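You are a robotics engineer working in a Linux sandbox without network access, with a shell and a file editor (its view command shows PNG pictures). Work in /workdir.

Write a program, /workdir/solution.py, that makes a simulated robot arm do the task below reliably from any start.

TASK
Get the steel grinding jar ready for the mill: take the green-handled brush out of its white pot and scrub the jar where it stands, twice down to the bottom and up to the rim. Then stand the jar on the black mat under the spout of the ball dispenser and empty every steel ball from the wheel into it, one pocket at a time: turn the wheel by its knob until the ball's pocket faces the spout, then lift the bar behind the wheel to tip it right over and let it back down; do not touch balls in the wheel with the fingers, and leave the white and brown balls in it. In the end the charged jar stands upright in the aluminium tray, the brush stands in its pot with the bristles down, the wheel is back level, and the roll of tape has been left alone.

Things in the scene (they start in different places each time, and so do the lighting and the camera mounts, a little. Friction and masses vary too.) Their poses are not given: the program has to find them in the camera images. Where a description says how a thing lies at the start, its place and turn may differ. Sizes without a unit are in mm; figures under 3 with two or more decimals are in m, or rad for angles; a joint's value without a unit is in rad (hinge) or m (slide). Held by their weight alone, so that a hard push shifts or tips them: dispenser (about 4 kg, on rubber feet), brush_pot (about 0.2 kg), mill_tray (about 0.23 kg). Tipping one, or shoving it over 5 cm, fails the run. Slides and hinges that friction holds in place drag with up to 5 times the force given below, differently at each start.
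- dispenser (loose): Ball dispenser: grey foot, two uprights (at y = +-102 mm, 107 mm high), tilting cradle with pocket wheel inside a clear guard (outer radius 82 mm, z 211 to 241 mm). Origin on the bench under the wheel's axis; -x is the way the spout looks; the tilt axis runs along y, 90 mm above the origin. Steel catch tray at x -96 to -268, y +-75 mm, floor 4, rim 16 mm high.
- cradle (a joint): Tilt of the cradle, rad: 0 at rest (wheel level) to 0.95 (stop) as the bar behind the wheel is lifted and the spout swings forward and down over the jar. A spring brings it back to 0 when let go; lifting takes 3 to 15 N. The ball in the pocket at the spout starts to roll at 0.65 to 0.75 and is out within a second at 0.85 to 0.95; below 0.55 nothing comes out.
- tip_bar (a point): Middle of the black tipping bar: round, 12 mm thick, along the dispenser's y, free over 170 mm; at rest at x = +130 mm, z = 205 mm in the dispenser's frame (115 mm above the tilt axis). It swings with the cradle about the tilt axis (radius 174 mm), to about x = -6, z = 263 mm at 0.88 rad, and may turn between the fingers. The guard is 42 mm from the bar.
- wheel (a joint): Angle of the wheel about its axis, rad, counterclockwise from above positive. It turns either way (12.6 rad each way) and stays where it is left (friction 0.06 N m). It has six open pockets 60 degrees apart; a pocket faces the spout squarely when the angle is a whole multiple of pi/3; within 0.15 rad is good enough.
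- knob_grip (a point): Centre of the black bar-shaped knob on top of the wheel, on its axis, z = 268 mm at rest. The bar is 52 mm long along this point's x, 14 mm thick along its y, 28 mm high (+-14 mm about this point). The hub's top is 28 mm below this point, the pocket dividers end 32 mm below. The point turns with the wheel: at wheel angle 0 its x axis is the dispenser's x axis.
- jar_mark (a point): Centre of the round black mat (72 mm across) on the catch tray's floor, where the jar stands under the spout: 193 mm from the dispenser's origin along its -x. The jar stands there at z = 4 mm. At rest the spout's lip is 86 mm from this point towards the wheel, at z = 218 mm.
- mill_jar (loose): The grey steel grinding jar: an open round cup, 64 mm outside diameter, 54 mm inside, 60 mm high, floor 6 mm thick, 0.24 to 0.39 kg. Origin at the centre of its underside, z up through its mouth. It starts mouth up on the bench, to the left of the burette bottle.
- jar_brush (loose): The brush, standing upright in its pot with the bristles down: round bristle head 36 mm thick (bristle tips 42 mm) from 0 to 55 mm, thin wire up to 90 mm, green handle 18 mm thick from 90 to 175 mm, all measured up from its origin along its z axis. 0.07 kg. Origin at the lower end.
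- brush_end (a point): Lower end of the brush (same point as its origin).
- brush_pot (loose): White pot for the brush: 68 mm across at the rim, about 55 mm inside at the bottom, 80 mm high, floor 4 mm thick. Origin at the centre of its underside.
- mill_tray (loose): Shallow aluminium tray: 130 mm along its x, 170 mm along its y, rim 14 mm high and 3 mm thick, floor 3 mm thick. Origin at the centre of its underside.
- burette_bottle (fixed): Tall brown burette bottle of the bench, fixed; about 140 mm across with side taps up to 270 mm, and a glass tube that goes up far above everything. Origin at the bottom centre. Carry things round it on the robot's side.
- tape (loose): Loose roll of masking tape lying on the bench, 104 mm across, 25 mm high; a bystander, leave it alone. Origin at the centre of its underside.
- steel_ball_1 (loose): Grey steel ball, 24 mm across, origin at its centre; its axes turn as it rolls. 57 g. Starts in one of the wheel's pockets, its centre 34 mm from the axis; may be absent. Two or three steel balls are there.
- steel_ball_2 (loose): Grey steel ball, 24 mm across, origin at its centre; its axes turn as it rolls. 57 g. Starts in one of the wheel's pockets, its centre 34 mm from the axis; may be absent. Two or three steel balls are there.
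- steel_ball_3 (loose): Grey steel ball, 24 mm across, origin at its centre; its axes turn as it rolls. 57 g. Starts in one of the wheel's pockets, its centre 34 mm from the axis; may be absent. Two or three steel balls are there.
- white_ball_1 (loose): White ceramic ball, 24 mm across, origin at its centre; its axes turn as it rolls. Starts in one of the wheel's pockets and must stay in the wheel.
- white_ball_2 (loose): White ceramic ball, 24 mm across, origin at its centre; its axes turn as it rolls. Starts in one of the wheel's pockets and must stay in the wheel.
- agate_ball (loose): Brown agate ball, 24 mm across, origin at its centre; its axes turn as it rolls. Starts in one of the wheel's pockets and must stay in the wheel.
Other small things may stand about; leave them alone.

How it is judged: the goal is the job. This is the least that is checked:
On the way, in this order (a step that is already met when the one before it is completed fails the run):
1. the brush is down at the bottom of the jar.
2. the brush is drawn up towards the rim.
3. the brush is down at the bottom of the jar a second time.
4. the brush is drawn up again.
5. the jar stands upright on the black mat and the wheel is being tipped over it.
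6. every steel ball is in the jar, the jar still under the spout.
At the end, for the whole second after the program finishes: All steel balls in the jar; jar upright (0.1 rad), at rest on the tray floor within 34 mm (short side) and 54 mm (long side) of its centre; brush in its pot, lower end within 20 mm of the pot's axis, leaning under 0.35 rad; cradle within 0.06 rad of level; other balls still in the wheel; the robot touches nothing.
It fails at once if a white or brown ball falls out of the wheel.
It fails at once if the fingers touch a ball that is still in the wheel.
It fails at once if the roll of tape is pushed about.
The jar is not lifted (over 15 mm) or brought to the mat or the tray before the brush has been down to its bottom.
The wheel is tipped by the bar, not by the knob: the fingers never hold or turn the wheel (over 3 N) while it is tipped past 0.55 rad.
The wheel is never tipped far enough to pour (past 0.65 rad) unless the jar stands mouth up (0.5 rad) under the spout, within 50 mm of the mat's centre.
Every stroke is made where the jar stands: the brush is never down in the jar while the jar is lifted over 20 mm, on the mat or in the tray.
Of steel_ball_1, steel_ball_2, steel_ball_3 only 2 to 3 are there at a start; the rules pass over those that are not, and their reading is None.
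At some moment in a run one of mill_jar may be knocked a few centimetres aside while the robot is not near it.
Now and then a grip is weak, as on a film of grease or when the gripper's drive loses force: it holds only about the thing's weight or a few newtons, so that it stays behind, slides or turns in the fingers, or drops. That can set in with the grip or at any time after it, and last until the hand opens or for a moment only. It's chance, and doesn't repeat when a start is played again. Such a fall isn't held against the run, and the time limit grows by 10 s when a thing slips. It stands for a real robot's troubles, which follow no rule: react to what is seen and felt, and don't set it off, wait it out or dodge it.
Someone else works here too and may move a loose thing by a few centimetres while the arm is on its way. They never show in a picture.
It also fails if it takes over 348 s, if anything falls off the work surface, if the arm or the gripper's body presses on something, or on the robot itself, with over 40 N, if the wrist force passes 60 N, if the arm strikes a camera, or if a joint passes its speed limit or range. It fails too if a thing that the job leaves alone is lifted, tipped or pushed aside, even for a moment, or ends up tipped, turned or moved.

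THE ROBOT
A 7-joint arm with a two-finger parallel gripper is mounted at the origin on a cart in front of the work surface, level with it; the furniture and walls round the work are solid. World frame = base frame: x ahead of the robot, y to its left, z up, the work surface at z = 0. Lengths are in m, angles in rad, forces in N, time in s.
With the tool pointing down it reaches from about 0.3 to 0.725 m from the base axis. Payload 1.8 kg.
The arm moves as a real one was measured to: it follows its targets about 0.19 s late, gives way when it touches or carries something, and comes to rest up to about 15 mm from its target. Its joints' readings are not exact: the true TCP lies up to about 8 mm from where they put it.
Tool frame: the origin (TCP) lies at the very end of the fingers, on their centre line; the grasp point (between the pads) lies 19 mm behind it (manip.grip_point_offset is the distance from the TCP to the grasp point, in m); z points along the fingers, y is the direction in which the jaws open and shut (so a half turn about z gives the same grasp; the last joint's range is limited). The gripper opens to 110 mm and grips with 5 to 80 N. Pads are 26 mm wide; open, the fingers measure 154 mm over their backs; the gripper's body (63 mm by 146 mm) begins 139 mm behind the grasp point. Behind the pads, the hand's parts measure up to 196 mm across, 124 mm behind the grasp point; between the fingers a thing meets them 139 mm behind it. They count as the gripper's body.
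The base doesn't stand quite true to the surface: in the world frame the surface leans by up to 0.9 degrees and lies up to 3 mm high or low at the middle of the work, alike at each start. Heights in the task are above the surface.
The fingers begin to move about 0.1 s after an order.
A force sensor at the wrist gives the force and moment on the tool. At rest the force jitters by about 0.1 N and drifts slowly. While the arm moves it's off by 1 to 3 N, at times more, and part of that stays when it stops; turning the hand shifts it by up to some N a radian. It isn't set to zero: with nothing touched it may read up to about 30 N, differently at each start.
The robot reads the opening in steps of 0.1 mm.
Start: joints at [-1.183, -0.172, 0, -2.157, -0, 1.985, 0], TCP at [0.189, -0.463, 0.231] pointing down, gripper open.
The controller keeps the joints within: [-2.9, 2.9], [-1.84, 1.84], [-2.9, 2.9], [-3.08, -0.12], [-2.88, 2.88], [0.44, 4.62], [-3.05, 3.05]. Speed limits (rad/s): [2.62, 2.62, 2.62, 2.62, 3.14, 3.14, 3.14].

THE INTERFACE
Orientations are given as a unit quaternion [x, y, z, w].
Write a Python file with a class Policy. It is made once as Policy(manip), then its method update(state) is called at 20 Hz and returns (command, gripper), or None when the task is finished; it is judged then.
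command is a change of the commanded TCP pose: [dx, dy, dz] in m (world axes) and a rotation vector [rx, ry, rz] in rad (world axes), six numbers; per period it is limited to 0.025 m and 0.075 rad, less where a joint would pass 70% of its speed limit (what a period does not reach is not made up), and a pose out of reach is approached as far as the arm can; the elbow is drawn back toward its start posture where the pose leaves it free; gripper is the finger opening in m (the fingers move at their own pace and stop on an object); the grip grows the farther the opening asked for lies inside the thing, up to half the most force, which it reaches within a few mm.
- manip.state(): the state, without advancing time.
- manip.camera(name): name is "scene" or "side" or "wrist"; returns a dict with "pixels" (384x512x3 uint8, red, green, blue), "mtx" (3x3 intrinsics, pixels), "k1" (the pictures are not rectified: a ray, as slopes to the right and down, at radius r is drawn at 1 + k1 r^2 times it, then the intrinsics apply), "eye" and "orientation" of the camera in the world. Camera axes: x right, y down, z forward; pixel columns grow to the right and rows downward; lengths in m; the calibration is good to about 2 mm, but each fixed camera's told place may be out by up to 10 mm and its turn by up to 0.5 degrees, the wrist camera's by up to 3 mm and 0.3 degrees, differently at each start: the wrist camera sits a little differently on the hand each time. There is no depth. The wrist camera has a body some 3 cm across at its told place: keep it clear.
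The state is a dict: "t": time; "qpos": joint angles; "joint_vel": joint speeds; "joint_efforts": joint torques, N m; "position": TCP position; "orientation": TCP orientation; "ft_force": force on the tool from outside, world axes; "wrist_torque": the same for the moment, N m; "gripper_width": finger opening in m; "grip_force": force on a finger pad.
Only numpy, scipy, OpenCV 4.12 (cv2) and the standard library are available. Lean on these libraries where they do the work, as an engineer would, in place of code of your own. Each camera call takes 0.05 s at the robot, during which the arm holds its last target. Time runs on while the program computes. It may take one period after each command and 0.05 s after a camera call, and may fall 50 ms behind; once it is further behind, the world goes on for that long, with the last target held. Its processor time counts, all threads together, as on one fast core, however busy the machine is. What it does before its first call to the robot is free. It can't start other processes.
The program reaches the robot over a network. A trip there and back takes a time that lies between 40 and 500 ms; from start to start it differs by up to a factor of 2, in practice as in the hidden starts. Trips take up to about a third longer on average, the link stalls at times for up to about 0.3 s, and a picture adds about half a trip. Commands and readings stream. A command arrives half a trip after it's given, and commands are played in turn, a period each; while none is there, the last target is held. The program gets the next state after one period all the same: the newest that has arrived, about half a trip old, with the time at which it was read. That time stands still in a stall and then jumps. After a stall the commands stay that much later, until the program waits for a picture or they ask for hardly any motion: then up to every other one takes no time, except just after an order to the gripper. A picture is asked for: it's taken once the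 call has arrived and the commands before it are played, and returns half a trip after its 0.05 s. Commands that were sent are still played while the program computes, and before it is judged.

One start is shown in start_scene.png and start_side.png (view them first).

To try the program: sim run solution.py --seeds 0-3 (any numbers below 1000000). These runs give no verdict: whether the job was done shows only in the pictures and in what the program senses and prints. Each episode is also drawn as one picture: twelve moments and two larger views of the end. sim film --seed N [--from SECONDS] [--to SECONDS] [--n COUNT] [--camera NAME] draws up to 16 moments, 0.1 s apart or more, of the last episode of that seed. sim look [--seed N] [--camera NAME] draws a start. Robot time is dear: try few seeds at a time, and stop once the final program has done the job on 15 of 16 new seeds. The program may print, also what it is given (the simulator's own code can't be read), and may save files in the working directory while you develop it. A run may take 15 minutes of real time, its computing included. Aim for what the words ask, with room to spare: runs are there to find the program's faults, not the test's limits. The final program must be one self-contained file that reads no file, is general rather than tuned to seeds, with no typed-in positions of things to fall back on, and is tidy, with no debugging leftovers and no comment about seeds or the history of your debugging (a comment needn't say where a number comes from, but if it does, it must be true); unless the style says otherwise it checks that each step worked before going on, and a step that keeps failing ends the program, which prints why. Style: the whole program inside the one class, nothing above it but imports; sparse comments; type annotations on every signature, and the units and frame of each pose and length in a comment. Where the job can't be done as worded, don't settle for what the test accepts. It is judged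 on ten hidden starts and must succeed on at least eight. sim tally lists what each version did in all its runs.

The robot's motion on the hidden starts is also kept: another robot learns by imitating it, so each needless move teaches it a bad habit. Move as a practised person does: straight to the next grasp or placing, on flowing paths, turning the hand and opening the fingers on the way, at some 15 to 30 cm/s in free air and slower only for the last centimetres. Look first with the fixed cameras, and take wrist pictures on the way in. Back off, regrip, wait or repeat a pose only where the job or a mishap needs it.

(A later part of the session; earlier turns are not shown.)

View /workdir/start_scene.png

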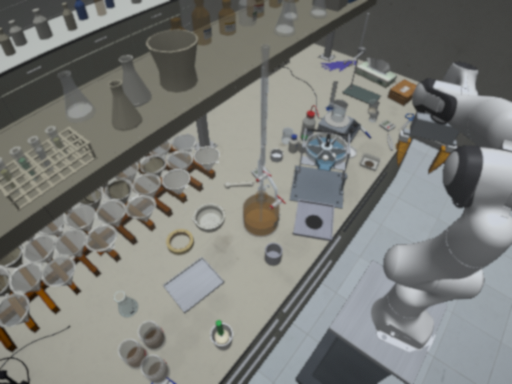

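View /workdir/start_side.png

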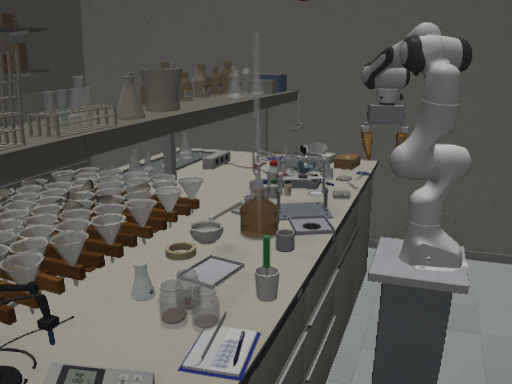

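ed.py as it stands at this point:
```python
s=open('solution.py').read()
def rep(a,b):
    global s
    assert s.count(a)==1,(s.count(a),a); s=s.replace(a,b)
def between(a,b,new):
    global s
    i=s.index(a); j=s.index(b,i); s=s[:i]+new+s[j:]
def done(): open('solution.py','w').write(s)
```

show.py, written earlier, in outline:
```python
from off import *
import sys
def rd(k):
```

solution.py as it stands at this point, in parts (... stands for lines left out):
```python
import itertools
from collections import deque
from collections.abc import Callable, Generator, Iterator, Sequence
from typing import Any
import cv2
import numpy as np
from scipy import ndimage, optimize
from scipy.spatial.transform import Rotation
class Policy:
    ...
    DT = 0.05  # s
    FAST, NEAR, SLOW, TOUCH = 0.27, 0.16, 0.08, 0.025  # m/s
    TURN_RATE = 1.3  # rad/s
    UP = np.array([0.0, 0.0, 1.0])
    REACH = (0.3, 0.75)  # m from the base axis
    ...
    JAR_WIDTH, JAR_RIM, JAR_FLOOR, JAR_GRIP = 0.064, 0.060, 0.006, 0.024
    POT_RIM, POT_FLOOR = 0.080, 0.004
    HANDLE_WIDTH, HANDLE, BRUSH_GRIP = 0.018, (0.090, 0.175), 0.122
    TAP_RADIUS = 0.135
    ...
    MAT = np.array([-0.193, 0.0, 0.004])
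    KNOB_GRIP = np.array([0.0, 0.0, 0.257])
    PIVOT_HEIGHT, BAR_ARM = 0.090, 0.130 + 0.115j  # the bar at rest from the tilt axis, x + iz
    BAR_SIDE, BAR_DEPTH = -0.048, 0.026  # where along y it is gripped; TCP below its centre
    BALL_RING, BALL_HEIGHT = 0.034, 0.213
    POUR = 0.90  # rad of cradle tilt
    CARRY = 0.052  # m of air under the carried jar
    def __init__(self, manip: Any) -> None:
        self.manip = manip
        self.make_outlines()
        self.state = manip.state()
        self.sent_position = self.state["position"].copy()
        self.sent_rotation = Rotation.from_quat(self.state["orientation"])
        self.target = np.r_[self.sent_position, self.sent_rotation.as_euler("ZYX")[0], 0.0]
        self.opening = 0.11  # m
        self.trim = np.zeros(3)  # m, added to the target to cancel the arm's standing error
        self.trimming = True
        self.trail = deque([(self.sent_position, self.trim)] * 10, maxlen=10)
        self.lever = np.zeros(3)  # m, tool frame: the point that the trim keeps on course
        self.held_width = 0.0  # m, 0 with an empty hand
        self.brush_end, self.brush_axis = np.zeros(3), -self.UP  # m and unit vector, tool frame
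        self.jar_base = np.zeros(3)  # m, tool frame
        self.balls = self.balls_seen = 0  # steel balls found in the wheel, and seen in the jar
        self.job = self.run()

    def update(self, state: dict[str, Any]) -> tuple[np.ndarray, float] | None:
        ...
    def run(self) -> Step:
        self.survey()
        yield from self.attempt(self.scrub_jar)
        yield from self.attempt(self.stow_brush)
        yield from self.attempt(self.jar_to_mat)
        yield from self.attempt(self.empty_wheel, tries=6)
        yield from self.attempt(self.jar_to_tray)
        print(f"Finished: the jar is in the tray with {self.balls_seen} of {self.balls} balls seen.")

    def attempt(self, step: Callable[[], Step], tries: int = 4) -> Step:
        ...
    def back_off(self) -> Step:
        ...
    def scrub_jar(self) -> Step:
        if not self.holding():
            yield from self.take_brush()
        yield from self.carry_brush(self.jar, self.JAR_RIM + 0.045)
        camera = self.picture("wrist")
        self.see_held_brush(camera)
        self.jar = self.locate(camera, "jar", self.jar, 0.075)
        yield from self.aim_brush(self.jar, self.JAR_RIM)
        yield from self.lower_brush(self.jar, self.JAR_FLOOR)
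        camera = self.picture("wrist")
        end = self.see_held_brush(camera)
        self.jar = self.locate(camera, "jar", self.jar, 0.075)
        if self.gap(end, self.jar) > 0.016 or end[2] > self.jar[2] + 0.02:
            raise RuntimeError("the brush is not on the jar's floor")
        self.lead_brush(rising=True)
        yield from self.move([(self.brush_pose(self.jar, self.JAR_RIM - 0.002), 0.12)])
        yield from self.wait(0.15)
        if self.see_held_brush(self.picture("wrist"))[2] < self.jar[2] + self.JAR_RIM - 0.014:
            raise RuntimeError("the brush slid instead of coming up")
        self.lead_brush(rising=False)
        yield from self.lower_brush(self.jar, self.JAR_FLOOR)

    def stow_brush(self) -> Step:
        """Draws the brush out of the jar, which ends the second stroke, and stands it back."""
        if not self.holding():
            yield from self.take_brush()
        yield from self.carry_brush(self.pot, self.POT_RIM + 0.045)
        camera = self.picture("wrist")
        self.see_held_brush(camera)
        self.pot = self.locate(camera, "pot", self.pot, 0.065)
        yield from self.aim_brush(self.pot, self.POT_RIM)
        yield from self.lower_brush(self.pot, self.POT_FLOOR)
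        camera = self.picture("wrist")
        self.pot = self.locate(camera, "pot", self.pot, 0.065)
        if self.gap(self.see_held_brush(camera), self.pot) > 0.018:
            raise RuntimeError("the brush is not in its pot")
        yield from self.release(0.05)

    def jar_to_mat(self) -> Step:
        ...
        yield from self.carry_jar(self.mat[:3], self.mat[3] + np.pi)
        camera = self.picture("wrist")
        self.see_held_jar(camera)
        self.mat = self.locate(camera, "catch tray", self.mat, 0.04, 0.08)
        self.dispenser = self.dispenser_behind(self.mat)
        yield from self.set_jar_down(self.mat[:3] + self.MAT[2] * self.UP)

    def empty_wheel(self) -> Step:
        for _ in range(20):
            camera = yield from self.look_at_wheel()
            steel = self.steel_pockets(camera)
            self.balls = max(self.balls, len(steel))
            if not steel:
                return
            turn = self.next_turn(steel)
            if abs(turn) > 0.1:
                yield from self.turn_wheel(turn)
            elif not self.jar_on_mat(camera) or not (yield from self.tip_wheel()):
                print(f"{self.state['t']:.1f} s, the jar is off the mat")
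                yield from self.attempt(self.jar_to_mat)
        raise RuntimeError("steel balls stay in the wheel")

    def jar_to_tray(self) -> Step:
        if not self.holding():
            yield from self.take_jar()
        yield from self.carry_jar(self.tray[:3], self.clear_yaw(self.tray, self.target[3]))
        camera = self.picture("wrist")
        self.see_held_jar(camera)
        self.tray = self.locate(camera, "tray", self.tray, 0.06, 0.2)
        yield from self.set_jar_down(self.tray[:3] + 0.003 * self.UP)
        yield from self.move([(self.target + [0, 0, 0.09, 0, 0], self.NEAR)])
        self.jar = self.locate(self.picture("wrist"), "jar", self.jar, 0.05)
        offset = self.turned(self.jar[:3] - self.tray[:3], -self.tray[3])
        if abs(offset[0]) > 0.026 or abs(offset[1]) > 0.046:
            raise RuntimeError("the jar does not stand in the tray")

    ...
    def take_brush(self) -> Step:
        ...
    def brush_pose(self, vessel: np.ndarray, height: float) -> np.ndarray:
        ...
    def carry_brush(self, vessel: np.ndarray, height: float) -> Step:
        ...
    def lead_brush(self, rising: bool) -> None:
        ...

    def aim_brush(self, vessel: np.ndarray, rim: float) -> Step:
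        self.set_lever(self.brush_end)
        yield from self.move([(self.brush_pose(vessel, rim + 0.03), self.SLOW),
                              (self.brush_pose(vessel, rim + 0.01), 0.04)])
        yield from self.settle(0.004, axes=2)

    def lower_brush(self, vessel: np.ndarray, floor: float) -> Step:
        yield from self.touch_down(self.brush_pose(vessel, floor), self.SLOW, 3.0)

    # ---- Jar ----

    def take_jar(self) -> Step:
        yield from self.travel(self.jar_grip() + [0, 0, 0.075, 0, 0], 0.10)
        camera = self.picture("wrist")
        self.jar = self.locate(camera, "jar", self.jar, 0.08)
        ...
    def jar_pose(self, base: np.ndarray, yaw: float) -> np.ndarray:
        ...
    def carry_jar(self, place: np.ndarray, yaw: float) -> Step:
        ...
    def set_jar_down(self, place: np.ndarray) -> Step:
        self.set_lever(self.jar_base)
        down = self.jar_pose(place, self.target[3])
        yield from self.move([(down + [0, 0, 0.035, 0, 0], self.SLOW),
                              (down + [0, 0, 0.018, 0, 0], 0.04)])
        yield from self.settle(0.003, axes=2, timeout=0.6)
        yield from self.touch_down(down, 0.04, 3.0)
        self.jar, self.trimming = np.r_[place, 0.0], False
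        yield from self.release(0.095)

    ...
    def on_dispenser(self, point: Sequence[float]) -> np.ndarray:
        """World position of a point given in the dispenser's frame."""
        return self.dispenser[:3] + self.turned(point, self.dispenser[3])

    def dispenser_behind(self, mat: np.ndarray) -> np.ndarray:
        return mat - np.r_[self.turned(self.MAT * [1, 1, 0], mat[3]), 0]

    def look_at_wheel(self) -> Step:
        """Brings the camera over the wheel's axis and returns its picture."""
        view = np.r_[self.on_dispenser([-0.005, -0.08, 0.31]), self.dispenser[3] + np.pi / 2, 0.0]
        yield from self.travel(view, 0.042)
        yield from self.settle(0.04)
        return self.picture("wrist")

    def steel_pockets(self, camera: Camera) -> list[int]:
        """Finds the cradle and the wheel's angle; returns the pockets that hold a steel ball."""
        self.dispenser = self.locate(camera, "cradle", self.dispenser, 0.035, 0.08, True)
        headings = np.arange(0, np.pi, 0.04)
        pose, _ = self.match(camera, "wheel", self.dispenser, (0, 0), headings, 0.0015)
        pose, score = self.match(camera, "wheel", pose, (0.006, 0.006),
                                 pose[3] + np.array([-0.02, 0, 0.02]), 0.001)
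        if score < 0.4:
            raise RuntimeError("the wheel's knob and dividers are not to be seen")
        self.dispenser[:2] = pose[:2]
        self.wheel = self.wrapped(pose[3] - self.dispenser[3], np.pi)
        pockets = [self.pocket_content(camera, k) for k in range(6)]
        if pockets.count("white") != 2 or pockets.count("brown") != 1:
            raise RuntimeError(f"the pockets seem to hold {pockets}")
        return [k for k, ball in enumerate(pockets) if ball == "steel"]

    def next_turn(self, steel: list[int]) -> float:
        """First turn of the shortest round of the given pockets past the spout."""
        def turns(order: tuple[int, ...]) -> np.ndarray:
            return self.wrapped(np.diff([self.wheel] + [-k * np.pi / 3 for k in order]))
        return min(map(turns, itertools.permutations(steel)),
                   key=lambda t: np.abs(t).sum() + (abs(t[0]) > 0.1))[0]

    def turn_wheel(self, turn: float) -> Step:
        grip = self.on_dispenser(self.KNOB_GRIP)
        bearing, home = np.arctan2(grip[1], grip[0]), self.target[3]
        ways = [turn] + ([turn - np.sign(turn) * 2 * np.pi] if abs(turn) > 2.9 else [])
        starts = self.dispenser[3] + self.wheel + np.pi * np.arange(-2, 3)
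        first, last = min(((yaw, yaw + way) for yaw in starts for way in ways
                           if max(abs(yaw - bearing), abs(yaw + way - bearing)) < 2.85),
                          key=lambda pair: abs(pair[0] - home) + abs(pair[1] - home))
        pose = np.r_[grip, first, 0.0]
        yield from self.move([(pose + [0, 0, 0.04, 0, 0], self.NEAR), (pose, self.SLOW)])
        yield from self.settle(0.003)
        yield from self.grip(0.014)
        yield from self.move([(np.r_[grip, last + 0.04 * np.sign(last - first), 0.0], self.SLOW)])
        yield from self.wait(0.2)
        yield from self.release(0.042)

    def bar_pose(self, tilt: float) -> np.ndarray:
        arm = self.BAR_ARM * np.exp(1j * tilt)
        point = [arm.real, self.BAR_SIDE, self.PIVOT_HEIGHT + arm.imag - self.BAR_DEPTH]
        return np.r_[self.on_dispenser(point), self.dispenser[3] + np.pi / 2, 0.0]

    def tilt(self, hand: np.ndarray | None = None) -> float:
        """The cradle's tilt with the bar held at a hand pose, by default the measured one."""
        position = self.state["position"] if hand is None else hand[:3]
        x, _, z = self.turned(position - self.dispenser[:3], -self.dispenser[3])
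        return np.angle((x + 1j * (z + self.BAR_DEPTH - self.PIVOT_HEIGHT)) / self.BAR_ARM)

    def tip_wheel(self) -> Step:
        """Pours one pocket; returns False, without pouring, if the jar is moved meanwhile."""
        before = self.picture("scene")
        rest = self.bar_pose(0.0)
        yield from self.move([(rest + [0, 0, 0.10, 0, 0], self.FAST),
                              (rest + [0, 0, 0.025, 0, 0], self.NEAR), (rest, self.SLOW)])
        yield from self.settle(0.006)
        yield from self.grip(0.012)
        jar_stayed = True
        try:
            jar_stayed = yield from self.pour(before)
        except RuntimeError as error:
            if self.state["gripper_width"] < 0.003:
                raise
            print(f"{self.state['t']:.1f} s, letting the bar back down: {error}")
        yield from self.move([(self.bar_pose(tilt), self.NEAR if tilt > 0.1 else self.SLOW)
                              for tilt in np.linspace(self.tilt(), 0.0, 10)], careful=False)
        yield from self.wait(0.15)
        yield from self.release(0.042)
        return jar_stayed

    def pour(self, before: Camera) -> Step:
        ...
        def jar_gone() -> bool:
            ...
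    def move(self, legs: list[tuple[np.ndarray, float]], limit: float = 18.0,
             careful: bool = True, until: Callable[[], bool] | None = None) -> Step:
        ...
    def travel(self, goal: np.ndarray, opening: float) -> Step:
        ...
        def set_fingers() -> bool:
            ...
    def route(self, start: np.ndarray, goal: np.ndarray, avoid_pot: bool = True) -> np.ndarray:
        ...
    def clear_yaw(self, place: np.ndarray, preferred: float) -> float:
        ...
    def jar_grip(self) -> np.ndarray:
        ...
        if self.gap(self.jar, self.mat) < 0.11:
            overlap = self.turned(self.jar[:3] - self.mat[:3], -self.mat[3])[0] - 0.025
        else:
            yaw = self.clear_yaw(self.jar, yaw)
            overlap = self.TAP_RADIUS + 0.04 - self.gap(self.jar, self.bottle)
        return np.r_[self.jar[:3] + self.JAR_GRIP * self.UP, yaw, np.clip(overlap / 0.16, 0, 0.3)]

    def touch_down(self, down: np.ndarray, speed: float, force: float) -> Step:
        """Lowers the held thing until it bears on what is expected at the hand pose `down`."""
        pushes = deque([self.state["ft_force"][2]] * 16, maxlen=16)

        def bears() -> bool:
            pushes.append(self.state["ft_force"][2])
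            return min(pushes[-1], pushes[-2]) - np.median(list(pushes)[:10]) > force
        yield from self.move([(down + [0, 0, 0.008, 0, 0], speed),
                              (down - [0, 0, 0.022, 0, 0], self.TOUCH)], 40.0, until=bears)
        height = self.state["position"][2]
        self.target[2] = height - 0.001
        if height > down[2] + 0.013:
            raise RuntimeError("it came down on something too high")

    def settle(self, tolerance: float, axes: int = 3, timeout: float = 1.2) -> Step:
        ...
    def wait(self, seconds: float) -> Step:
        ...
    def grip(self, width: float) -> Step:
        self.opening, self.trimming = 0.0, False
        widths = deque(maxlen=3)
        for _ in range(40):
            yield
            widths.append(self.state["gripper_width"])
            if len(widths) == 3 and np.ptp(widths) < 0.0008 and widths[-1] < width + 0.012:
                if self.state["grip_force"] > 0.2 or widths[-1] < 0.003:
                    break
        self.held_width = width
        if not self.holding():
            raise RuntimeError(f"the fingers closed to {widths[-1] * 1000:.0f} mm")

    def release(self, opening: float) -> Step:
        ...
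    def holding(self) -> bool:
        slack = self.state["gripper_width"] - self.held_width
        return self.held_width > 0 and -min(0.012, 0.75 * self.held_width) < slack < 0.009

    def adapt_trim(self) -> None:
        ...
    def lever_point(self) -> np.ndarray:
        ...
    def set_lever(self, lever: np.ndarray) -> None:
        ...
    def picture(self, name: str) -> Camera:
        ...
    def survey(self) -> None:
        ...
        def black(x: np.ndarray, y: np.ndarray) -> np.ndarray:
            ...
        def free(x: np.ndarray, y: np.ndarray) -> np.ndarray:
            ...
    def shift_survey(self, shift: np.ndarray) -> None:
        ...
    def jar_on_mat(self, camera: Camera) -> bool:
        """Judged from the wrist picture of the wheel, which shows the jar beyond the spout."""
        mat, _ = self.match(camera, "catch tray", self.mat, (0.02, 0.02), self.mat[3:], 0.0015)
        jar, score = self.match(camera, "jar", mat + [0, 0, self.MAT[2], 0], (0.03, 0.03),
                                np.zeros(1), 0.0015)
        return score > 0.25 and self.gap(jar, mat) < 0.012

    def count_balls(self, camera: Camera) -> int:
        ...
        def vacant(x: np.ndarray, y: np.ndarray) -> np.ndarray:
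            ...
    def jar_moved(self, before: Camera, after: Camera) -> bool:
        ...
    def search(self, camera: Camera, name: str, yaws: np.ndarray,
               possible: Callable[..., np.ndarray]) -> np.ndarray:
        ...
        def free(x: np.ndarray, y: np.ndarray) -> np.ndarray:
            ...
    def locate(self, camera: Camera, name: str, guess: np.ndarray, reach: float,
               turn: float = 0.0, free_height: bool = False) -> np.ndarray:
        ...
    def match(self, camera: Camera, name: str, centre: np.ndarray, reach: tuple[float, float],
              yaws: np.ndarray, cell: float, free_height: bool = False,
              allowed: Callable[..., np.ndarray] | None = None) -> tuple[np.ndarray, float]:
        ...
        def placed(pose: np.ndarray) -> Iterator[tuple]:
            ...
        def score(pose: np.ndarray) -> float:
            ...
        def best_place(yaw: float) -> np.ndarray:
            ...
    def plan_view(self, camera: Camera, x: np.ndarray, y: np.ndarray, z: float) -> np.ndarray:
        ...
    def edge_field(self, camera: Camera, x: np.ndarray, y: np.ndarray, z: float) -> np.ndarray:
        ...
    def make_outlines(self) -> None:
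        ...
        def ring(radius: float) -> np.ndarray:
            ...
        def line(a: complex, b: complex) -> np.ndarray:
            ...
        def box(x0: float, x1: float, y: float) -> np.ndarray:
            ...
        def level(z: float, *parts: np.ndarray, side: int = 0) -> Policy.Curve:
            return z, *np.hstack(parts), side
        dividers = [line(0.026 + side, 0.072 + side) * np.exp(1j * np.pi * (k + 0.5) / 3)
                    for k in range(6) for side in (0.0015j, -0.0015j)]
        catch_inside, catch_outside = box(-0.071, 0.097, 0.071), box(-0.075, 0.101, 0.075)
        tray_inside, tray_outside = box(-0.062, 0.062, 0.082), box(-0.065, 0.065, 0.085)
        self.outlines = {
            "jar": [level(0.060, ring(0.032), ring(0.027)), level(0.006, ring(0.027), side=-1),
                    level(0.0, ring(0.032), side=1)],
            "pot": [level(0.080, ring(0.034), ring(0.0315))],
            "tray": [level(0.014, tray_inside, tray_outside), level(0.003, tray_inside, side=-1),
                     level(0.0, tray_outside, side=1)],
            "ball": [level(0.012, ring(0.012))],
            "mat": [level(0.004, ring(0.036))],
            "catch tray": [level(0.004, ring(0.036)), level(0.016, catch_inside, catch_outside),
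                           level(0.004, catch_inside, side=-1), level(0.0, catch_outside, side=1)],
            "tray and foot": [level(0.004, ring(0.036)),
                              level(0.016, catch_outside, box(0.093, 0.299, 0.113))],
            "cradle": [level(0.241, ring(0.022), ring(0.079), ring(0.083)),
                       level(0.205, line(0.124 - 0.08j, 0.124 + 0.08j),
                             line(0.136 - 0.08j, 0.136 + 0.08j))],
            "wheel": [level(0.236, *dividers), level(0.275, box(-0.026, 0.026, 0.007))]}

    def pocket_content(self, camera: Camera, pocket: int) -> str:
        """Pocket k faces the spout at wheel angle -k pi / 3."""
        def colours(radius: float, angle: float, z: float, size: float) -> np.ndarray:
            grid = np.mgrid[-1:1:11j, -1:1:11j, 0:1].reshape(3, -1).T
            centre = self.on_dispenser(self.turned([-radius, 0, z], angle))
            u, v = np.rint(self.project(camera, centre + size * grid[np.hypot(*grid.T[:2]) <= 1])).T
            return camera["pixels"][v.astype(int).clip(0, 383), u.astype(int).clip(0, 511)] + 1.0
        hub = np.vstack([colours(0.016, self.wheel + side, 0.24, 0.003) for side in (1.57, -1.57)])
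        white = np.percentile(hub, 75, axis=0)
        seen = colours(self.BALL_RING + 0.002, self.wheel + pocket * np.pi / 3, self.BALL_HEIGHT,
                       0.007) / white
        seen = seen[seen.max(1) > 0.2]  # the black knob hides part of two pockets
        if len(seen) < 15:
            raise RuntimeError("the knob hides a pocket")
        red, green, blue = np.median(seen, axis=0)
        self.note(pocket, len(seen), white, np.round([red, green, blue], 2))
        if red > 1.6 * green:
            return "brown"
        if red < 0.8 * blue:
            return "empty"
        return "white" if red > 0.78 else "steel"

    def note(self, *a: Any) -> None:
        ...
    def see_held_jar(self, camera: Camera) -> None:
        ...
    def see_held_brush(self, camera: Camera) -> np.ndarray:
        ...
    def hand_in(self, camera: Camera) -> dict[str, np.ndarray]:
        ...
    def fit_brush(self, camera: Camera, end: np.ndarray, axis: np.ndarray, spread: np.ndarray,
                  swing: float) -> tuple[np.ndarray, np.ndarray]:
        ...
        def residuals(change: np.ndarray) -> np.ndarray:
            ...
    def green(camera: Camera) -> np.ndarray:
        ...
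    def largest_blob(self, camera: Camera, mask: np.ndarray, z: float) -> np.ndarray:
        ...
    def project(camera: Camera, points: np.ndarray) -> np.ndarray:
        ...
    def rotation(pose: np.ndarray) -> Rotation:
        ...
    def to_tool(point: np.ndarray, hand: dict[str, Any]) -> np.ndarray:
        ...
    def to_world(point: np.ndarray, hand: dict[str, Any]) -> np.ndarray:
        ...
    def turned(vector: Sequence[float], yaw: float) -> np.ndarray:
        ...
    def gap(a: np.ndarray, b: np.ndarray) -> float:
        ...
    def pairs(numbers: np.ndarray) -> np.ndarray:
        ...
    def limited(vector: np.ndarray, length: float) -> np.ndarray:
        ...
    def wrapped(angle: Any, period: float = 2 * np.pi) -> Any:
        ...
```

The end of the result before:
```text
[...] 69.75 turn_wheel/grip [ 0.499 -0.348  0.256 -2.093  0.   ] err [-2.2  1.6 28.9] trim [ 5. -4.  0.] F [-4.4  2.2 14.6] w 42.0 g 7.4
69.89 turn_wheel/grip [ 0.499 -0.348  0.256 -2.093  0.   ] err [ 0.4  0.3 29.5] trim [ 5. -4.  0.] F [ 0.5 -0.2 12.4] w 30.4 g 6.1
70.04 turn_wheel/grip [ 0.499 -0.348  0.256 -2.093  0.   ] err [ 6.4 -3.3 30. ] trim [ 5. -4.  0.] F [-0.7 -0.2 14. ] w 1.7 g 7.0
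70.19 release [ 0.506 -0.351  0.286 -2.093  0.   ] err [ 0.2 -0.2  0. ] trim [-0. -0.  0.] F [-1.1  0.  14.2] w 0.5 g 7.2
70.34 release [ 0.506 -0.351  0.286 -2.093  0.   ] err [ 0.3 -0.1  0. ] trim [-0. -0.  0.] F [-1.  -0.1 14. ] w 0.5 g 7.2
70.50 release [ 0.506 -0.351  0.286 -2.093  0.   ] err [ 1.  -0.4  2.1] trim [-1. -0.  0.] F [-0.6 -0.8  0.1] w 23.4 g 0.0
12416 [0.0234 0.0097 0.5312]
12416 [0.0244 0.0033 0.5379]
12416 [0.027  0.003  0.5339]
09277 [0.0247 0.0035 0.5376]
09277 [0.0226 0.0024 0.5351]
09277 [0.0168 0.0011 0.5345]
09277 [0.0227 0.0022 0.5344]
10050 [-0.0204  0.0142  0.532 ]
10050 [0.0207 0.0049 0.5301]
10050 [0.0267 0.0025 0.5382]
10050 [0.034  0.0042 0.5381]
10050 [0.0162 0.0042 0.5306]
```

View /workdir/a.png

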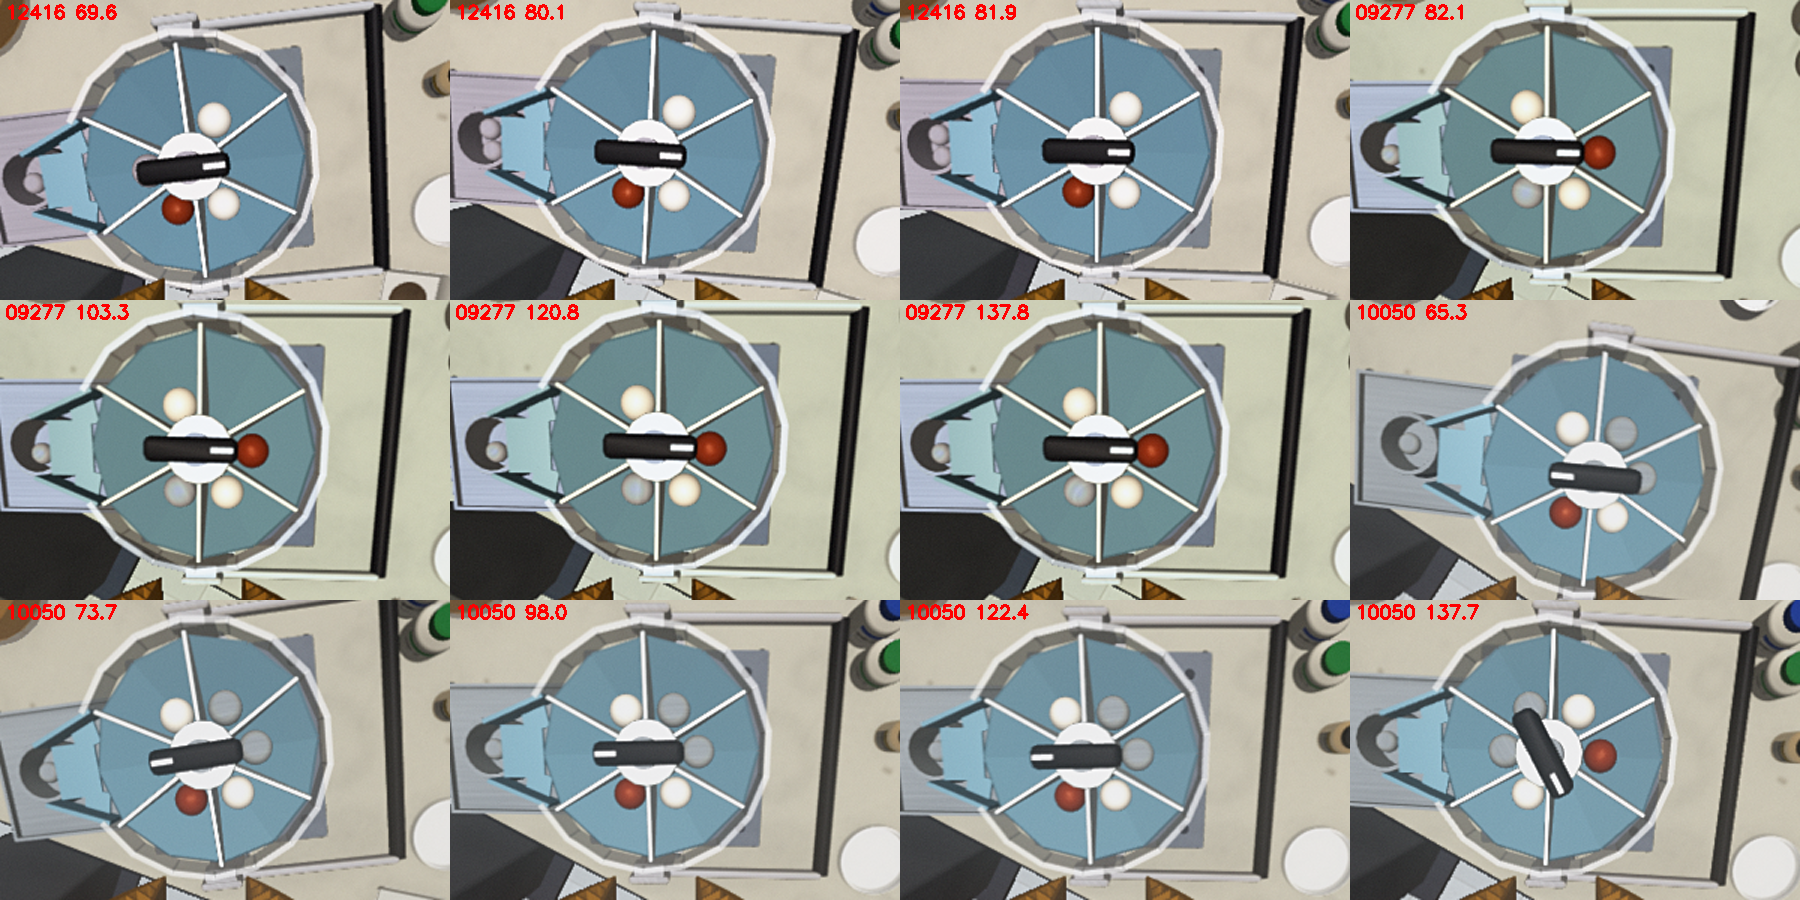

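```bash
cd /workdir; python3 - <<'E'
from ed import *
between('''    def look_at_wheel''','''    def next_turn''','''    def look_at_wheel(self) -> Step:
        """Returns a wrist picture from beside the knob, which then hides no ball entirely."""
        eye = self.turned([0, 0.04, 0], self.wrapped(self.wheel, np.pi))
        view = np.r_[self.on_dispenser(eye + [-0.017, -0.078, 0.31]),
                     self.dispenser[3] + np.pi / 2, 0.0]
        yield from self.travel(view, 0.042)
        yield from self.settle(0.04)
        return self.picture("wrist")

    def find_wheel(self, camera: Camera) -> None:
        """Updates the dispenser's pose and the wheel's angle (to within a half turn)."""
        self.dispenser = self.locate(camera, "cradle", self.dispenser, 0.035, 0.08, True)
        pose, _ = self.match(camera, "wheel", self.dispenser, (0, 0),
                             np.arange(0, np.pi / 3, 0.03), 0.0015)
        pose, score = self.match(camera, "wheel", pose, (0.006, 0.006),
                                 pose[3] + np.array([-0.02, 0, 0.02]), 0.001)
        if score < 0.4:
            raise RuntimeError("the wheel's dividers are not to be seen")
        self.dispenser[:2] = pose[:2]
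        knob = np.linspace([-0.024, 0, 0.275], [0.024, 0, 0.275], 25)
        self.wheel = min(pose[3] - self.dispenser[3] + np.arange(3) * np.pi / 3,
                         key=lambda angle: self.colours(camera, knob, angle).mean())

    def steel_pockets(self, camera: Camera) -> list[int]:
        """The pockets with a steel ball; pocket k faces the spout at wheel angle -k pi / 3."""
        disc = np.array([[x, y, 0] for x in np.linspace(-1, 1, 13) for y in np.linspace(-1, 1, 13)
                         if np.hypot(x, y) <= 1])
        hub = [0, 0, 0.24] + 0.0235 * disc
        knob = np.array(list(itertools.product((-0.028, 0.028), (-0.009, 0.009), (0.252, 0.284))))
        covered = np.zeros(camera["pixels"].shape[:2], np.uint8)
        for solid in (hub, knob):
            cv2.fillConvexPoly(covered, cv2.convexHull(self.wheel_pixels(camera, solid, self.wheel)), 1)
        white = np.percentile(self.colours(camera, hub, self.wheel), 80, axis=0)
        pockets = []
        for angle in self.wheel + np.arange(6) * np.pi / 3:
            spot = [-self.BALL_RING, 0, self.BALL_HEIGHT] + 0.009 * disc
            u, v = self.wheel_pixels(camera, spot, angle).T
            spot = spot[covered[v, u] == 0]
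            if len(spot) < 10:
                raise RuntimeError("the knob hides a pocket")
            red, green, _ = np.median(self.colours(camera, spot, angle), axis=0)
            floor = np.median(self.colours(camera, [-0.06, 0, 0.222] + 0.007 * disc, angle), axis=0)
            warmth = (red / green) / (floor[0] / floor[1])  # 1 for the bare blue floor
            pockets.append("brown" if warmth > 1.9 else "empty" if warmth < 1.14
                           else "white" if green > 0.78 * white[1] else "steel")
            self.note("pocket", pockets[-1], len(spot), round(warmth, 2), round(green / white[1], 2))
        if pockets.count("white") != 2 or pockets.count("brown") != 1:
            raise RuntimeError(f"the pockets seem to hold {pockets}")
        return [k for k, ball in enumerate(pockets) if ball == "steel"]

    def wheel_pixels(self, camera: Camera, points: np.ndarray, angle: float) -> np.ndarray:
        """Pixels of points given in the dispenser's frame and turned by `angle` about its axis."""
        pixels = self.project(camera, self.on_dispenser(self.turned(points, angle)))
        return np.rint(pixels).clip(0, np.array(camera["pixels"].shape[1::-1]) - 1).astype(np.int32)

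    def colours(self, camera: Camera, points: np.ndarray, angle: float) -> np.ndarray:
        u, v = self.wheel_pixels(camera, points, angle).T
        return camera["pixels"][v, u] + 1.0

''')
between('''    def pocket_content''','''    def note''','')
rep(''', level(0.275, box(-0.026, 0.026, 0.007))]}''',''']}''')
between('''    def empty_wheel''','''    def jar_to_tray''','''    def empty_wheel(self) -> Step:
        left, tries = None, 0
        while True:
            camera = yield from self.look_at_wheel()
            self.find_wheel(camera)
            steel = self.steel_pockets(camera)
            self.balls = max(self.balls, len(steel))
            if not steel:
                return
            left, tries = len(steel), tries + 1 if len(steel) == left else 0
            if tries > 4:
                raise RuntimeError("a steel ball stays in the wheel")
            turn = self.next_turn(steel)
            if abs(turn) > 0.1:
                yield from self.turn_wheel(turn)
            elif not self.jar_on_mat(camera) or not (yield from self.tip_wheel()):
                print(f"{self.state['t']:.1f} s, the jar is off the mat")
                yield from self.attempt(self.jar_to_mat)

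''')
rep("self.attempt(self.empty_wheel, tries=6)","self.attempt(self.empty_wheel, tries=5)")
rep("        self.balls = self.balls_seen = 0","        self.wheel = 0.0  # rad; only picks the viewpoint until the wheel has been seen\n        self.balls = self.balls_seen = 0")
rep('''        yield from self.wait(0.2)
        yield from self.release(0.042)
''','''        self.wheel += turn
        yield from self.wait(0.2)
        yield from self.release(0.042)
''')
rep('''        self.opening, self.trimming = 0.0, False
''','''        """Closes the fingers, once the hand has arrived, on a thing of the given width."""
        yield from self.settle(0.005, timeout=0.9)
        if np.linalg.norm(self.state["position"] - self.target[:3]) > 0.014:
            raise RuntimeError("the hand is held up short of its grip")
        self.opening, self.trimming = 0.0, False
''')
import re, ed
ed.s=re.sub(r"        yield from self.settle\(0.00\d\)\n(        yield from self.grip)",r"\1",ed.s)
rep("0.75 * self.held_width","0.83 * self.held_width")
rep('''self.state["gripper_width"] < 0.003:
                raise''','''self.state["gripper_width"] < 0.002:
                raise''')
rep("self.gap(jar, mat) < 0.012","self.gap(jar, mat) < 0.013")
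rep('''    def lower_brush(self, vessel: np.ndarray, floor: float) -> Step:
        yield from self.touch_down(self.brush_pose(vessel, floor), self.SLOW, 3.0)

''','')
rep('''        yield from self.aim_brush(self.jar, self.JAR_RIM)
        yield from self.lower_brush(self.jar, self.JAR_FLOOR)''','''        yield from self.aim_brush(self.jar, self.JAR_RIM)
        yield from self.touch_down(self.brush_pose(self.jar, self.JAR_FLOOR), 0.055)''')
rep("self.lower_brush(self.jar, self.JAR_FLOOR)","self.touch_down(self.brush_pose(self.jar, self.JAR_FLOOR), 0.1)")
rep("self.lower_brush(self.pot, self.POT_FLOOR)","self.touch_down(self.brush_pose(self.pot, self.POT_FLOOR), 0.1)")
rep("self.touch_down(down, 0.04, 3.0)","self.touch_down(down, 0.04)")
rep("speed: float, force: float)","speed: float)")
rep("[:10]) > force","[:10]) > 3.0")
done()
E
cat > t5.py <<'E'
from show import *
import glob, collections
p=solution.Policy(M(load('d/s0.pkl'))); S=collections.defaultdict(list); n=0
p.note=lambda a,b,*r:S[b].append(r)
for f in sorted(glob.glob('d/run_*.pkl')):
    k=f[6:11]; L,P,T=rd(k); o=[]
    for c in P:
        if any(n=='wheel' for n,_ in c['fits']):
            p.manip=M({'wrist':c}); c=p.picture('wrist'); p.dispenser=c['fits'][0][1]+[.005,-.005,0,.01]; p.find_wheel(c)
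            try: r=len(p.steel_pockets(c))
            except RuntimeError as e: r=str(e)[:12]
            o.append('%.2f:%s'%(p.wrapped(p.wheel,np.pi),r))
    print(k,*o)
for b,v in S.items(): print(b,len(v),np.min(v,0),np.percentile(v,[3,97],axis=0).ravel(),np.max(v,0))
E
python3 t5.py
```

```text
09153 -0.03:3 -1.04:3 -1.04:2 1.04:2 1.03:the knob hid -1.03:1 -1.03:0
09277 0.05:3 -1.02:3 -1.02:3 -1.02:2 -0.41:the knob hid -0.01:2 -0.01:the knob hid -0.02:the knob hid -0.01:the knob hid -0.01:the knob hid -0.01:the knob hid -0.02:the knob hid -0.01:the knob hid -0.01:the knob hid -0.01:the knob hid -0.01:the knob hid
09980 0.01:3 -1.04:3 -1.04:2 0.03:the knob hid 0.03:2 0.03:the knob hid 0.03:the knob hid -1.03:1 -1.03:0
10050 0.03:3 0.03:the knob hid 0.03:the knob hid 0.03:the knob hid 0.03:the knob hid 0.03:the knob hid 0.03:the knob hid 0.03:the knob hid 0.03:the knob hid 0.03:the knob hid 0.03:the knob hid 0.03:the knob hid -1.05:2 -1.05:1
10577 0.04:3 0.04:the knob hid -1.09:2 -1.08:the knob hid -1.09:1 0.98:the knob hid 0.98:the knob hid 0.98:the knob hid 0.98:the knob hid 0.98:the knob hid 0.98:the knob hid
11063 -0.06:2 -0.06:1 1.03:the knob hid 1.03:the knob hid 1.03:the knob hid 0.01:the knob hid
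11269 -0.06:3 -0.06:the knob hid -0.06:the knob hid -0.06:the knob hid -1.04:2 -1.04:1 1.05:the knob hid 1.05:0
11608 0.02:2 1.05:2 1.05:the knob hid 0.00:the knob hid 0.00:the knob hid
12368 -0.03:3 -0.03:the knob hid -1.04:2 -1.04:the knob hid -1.04:1 1.06:the knob hid 1.06:the knob hid 1.06:the knob hid
12416 0.07:3 0.07:the knob hid 1.09:the knob hid 1.09:1 0.00:the knob hid 0.00:the knob hid 0.00:the knob hid 0.00:the knob hid 0.00:the knob hid
white 124 [15.    1.27  0.86] [ 36.52     1.2869   0.9069 113.       1.4131   1.    ] [113.     1.43   1.02]
steel 103 [11.    1.23  0.57] [ 15.12     1.2306   0.62   113.       1.4294   0.75  ] [113.     1.43   0.76]
brown 62 [15.    2.65  0.15] [ 17.66     2.6583   0.16   113.       4.1651   0.29  ] [113.     4.19   0.29]
empty 77 [10.    0.98  0.42] [ 25.24     0.99     0.44   113.       1.01     0.7072] [113.     1.01   0.71]
```

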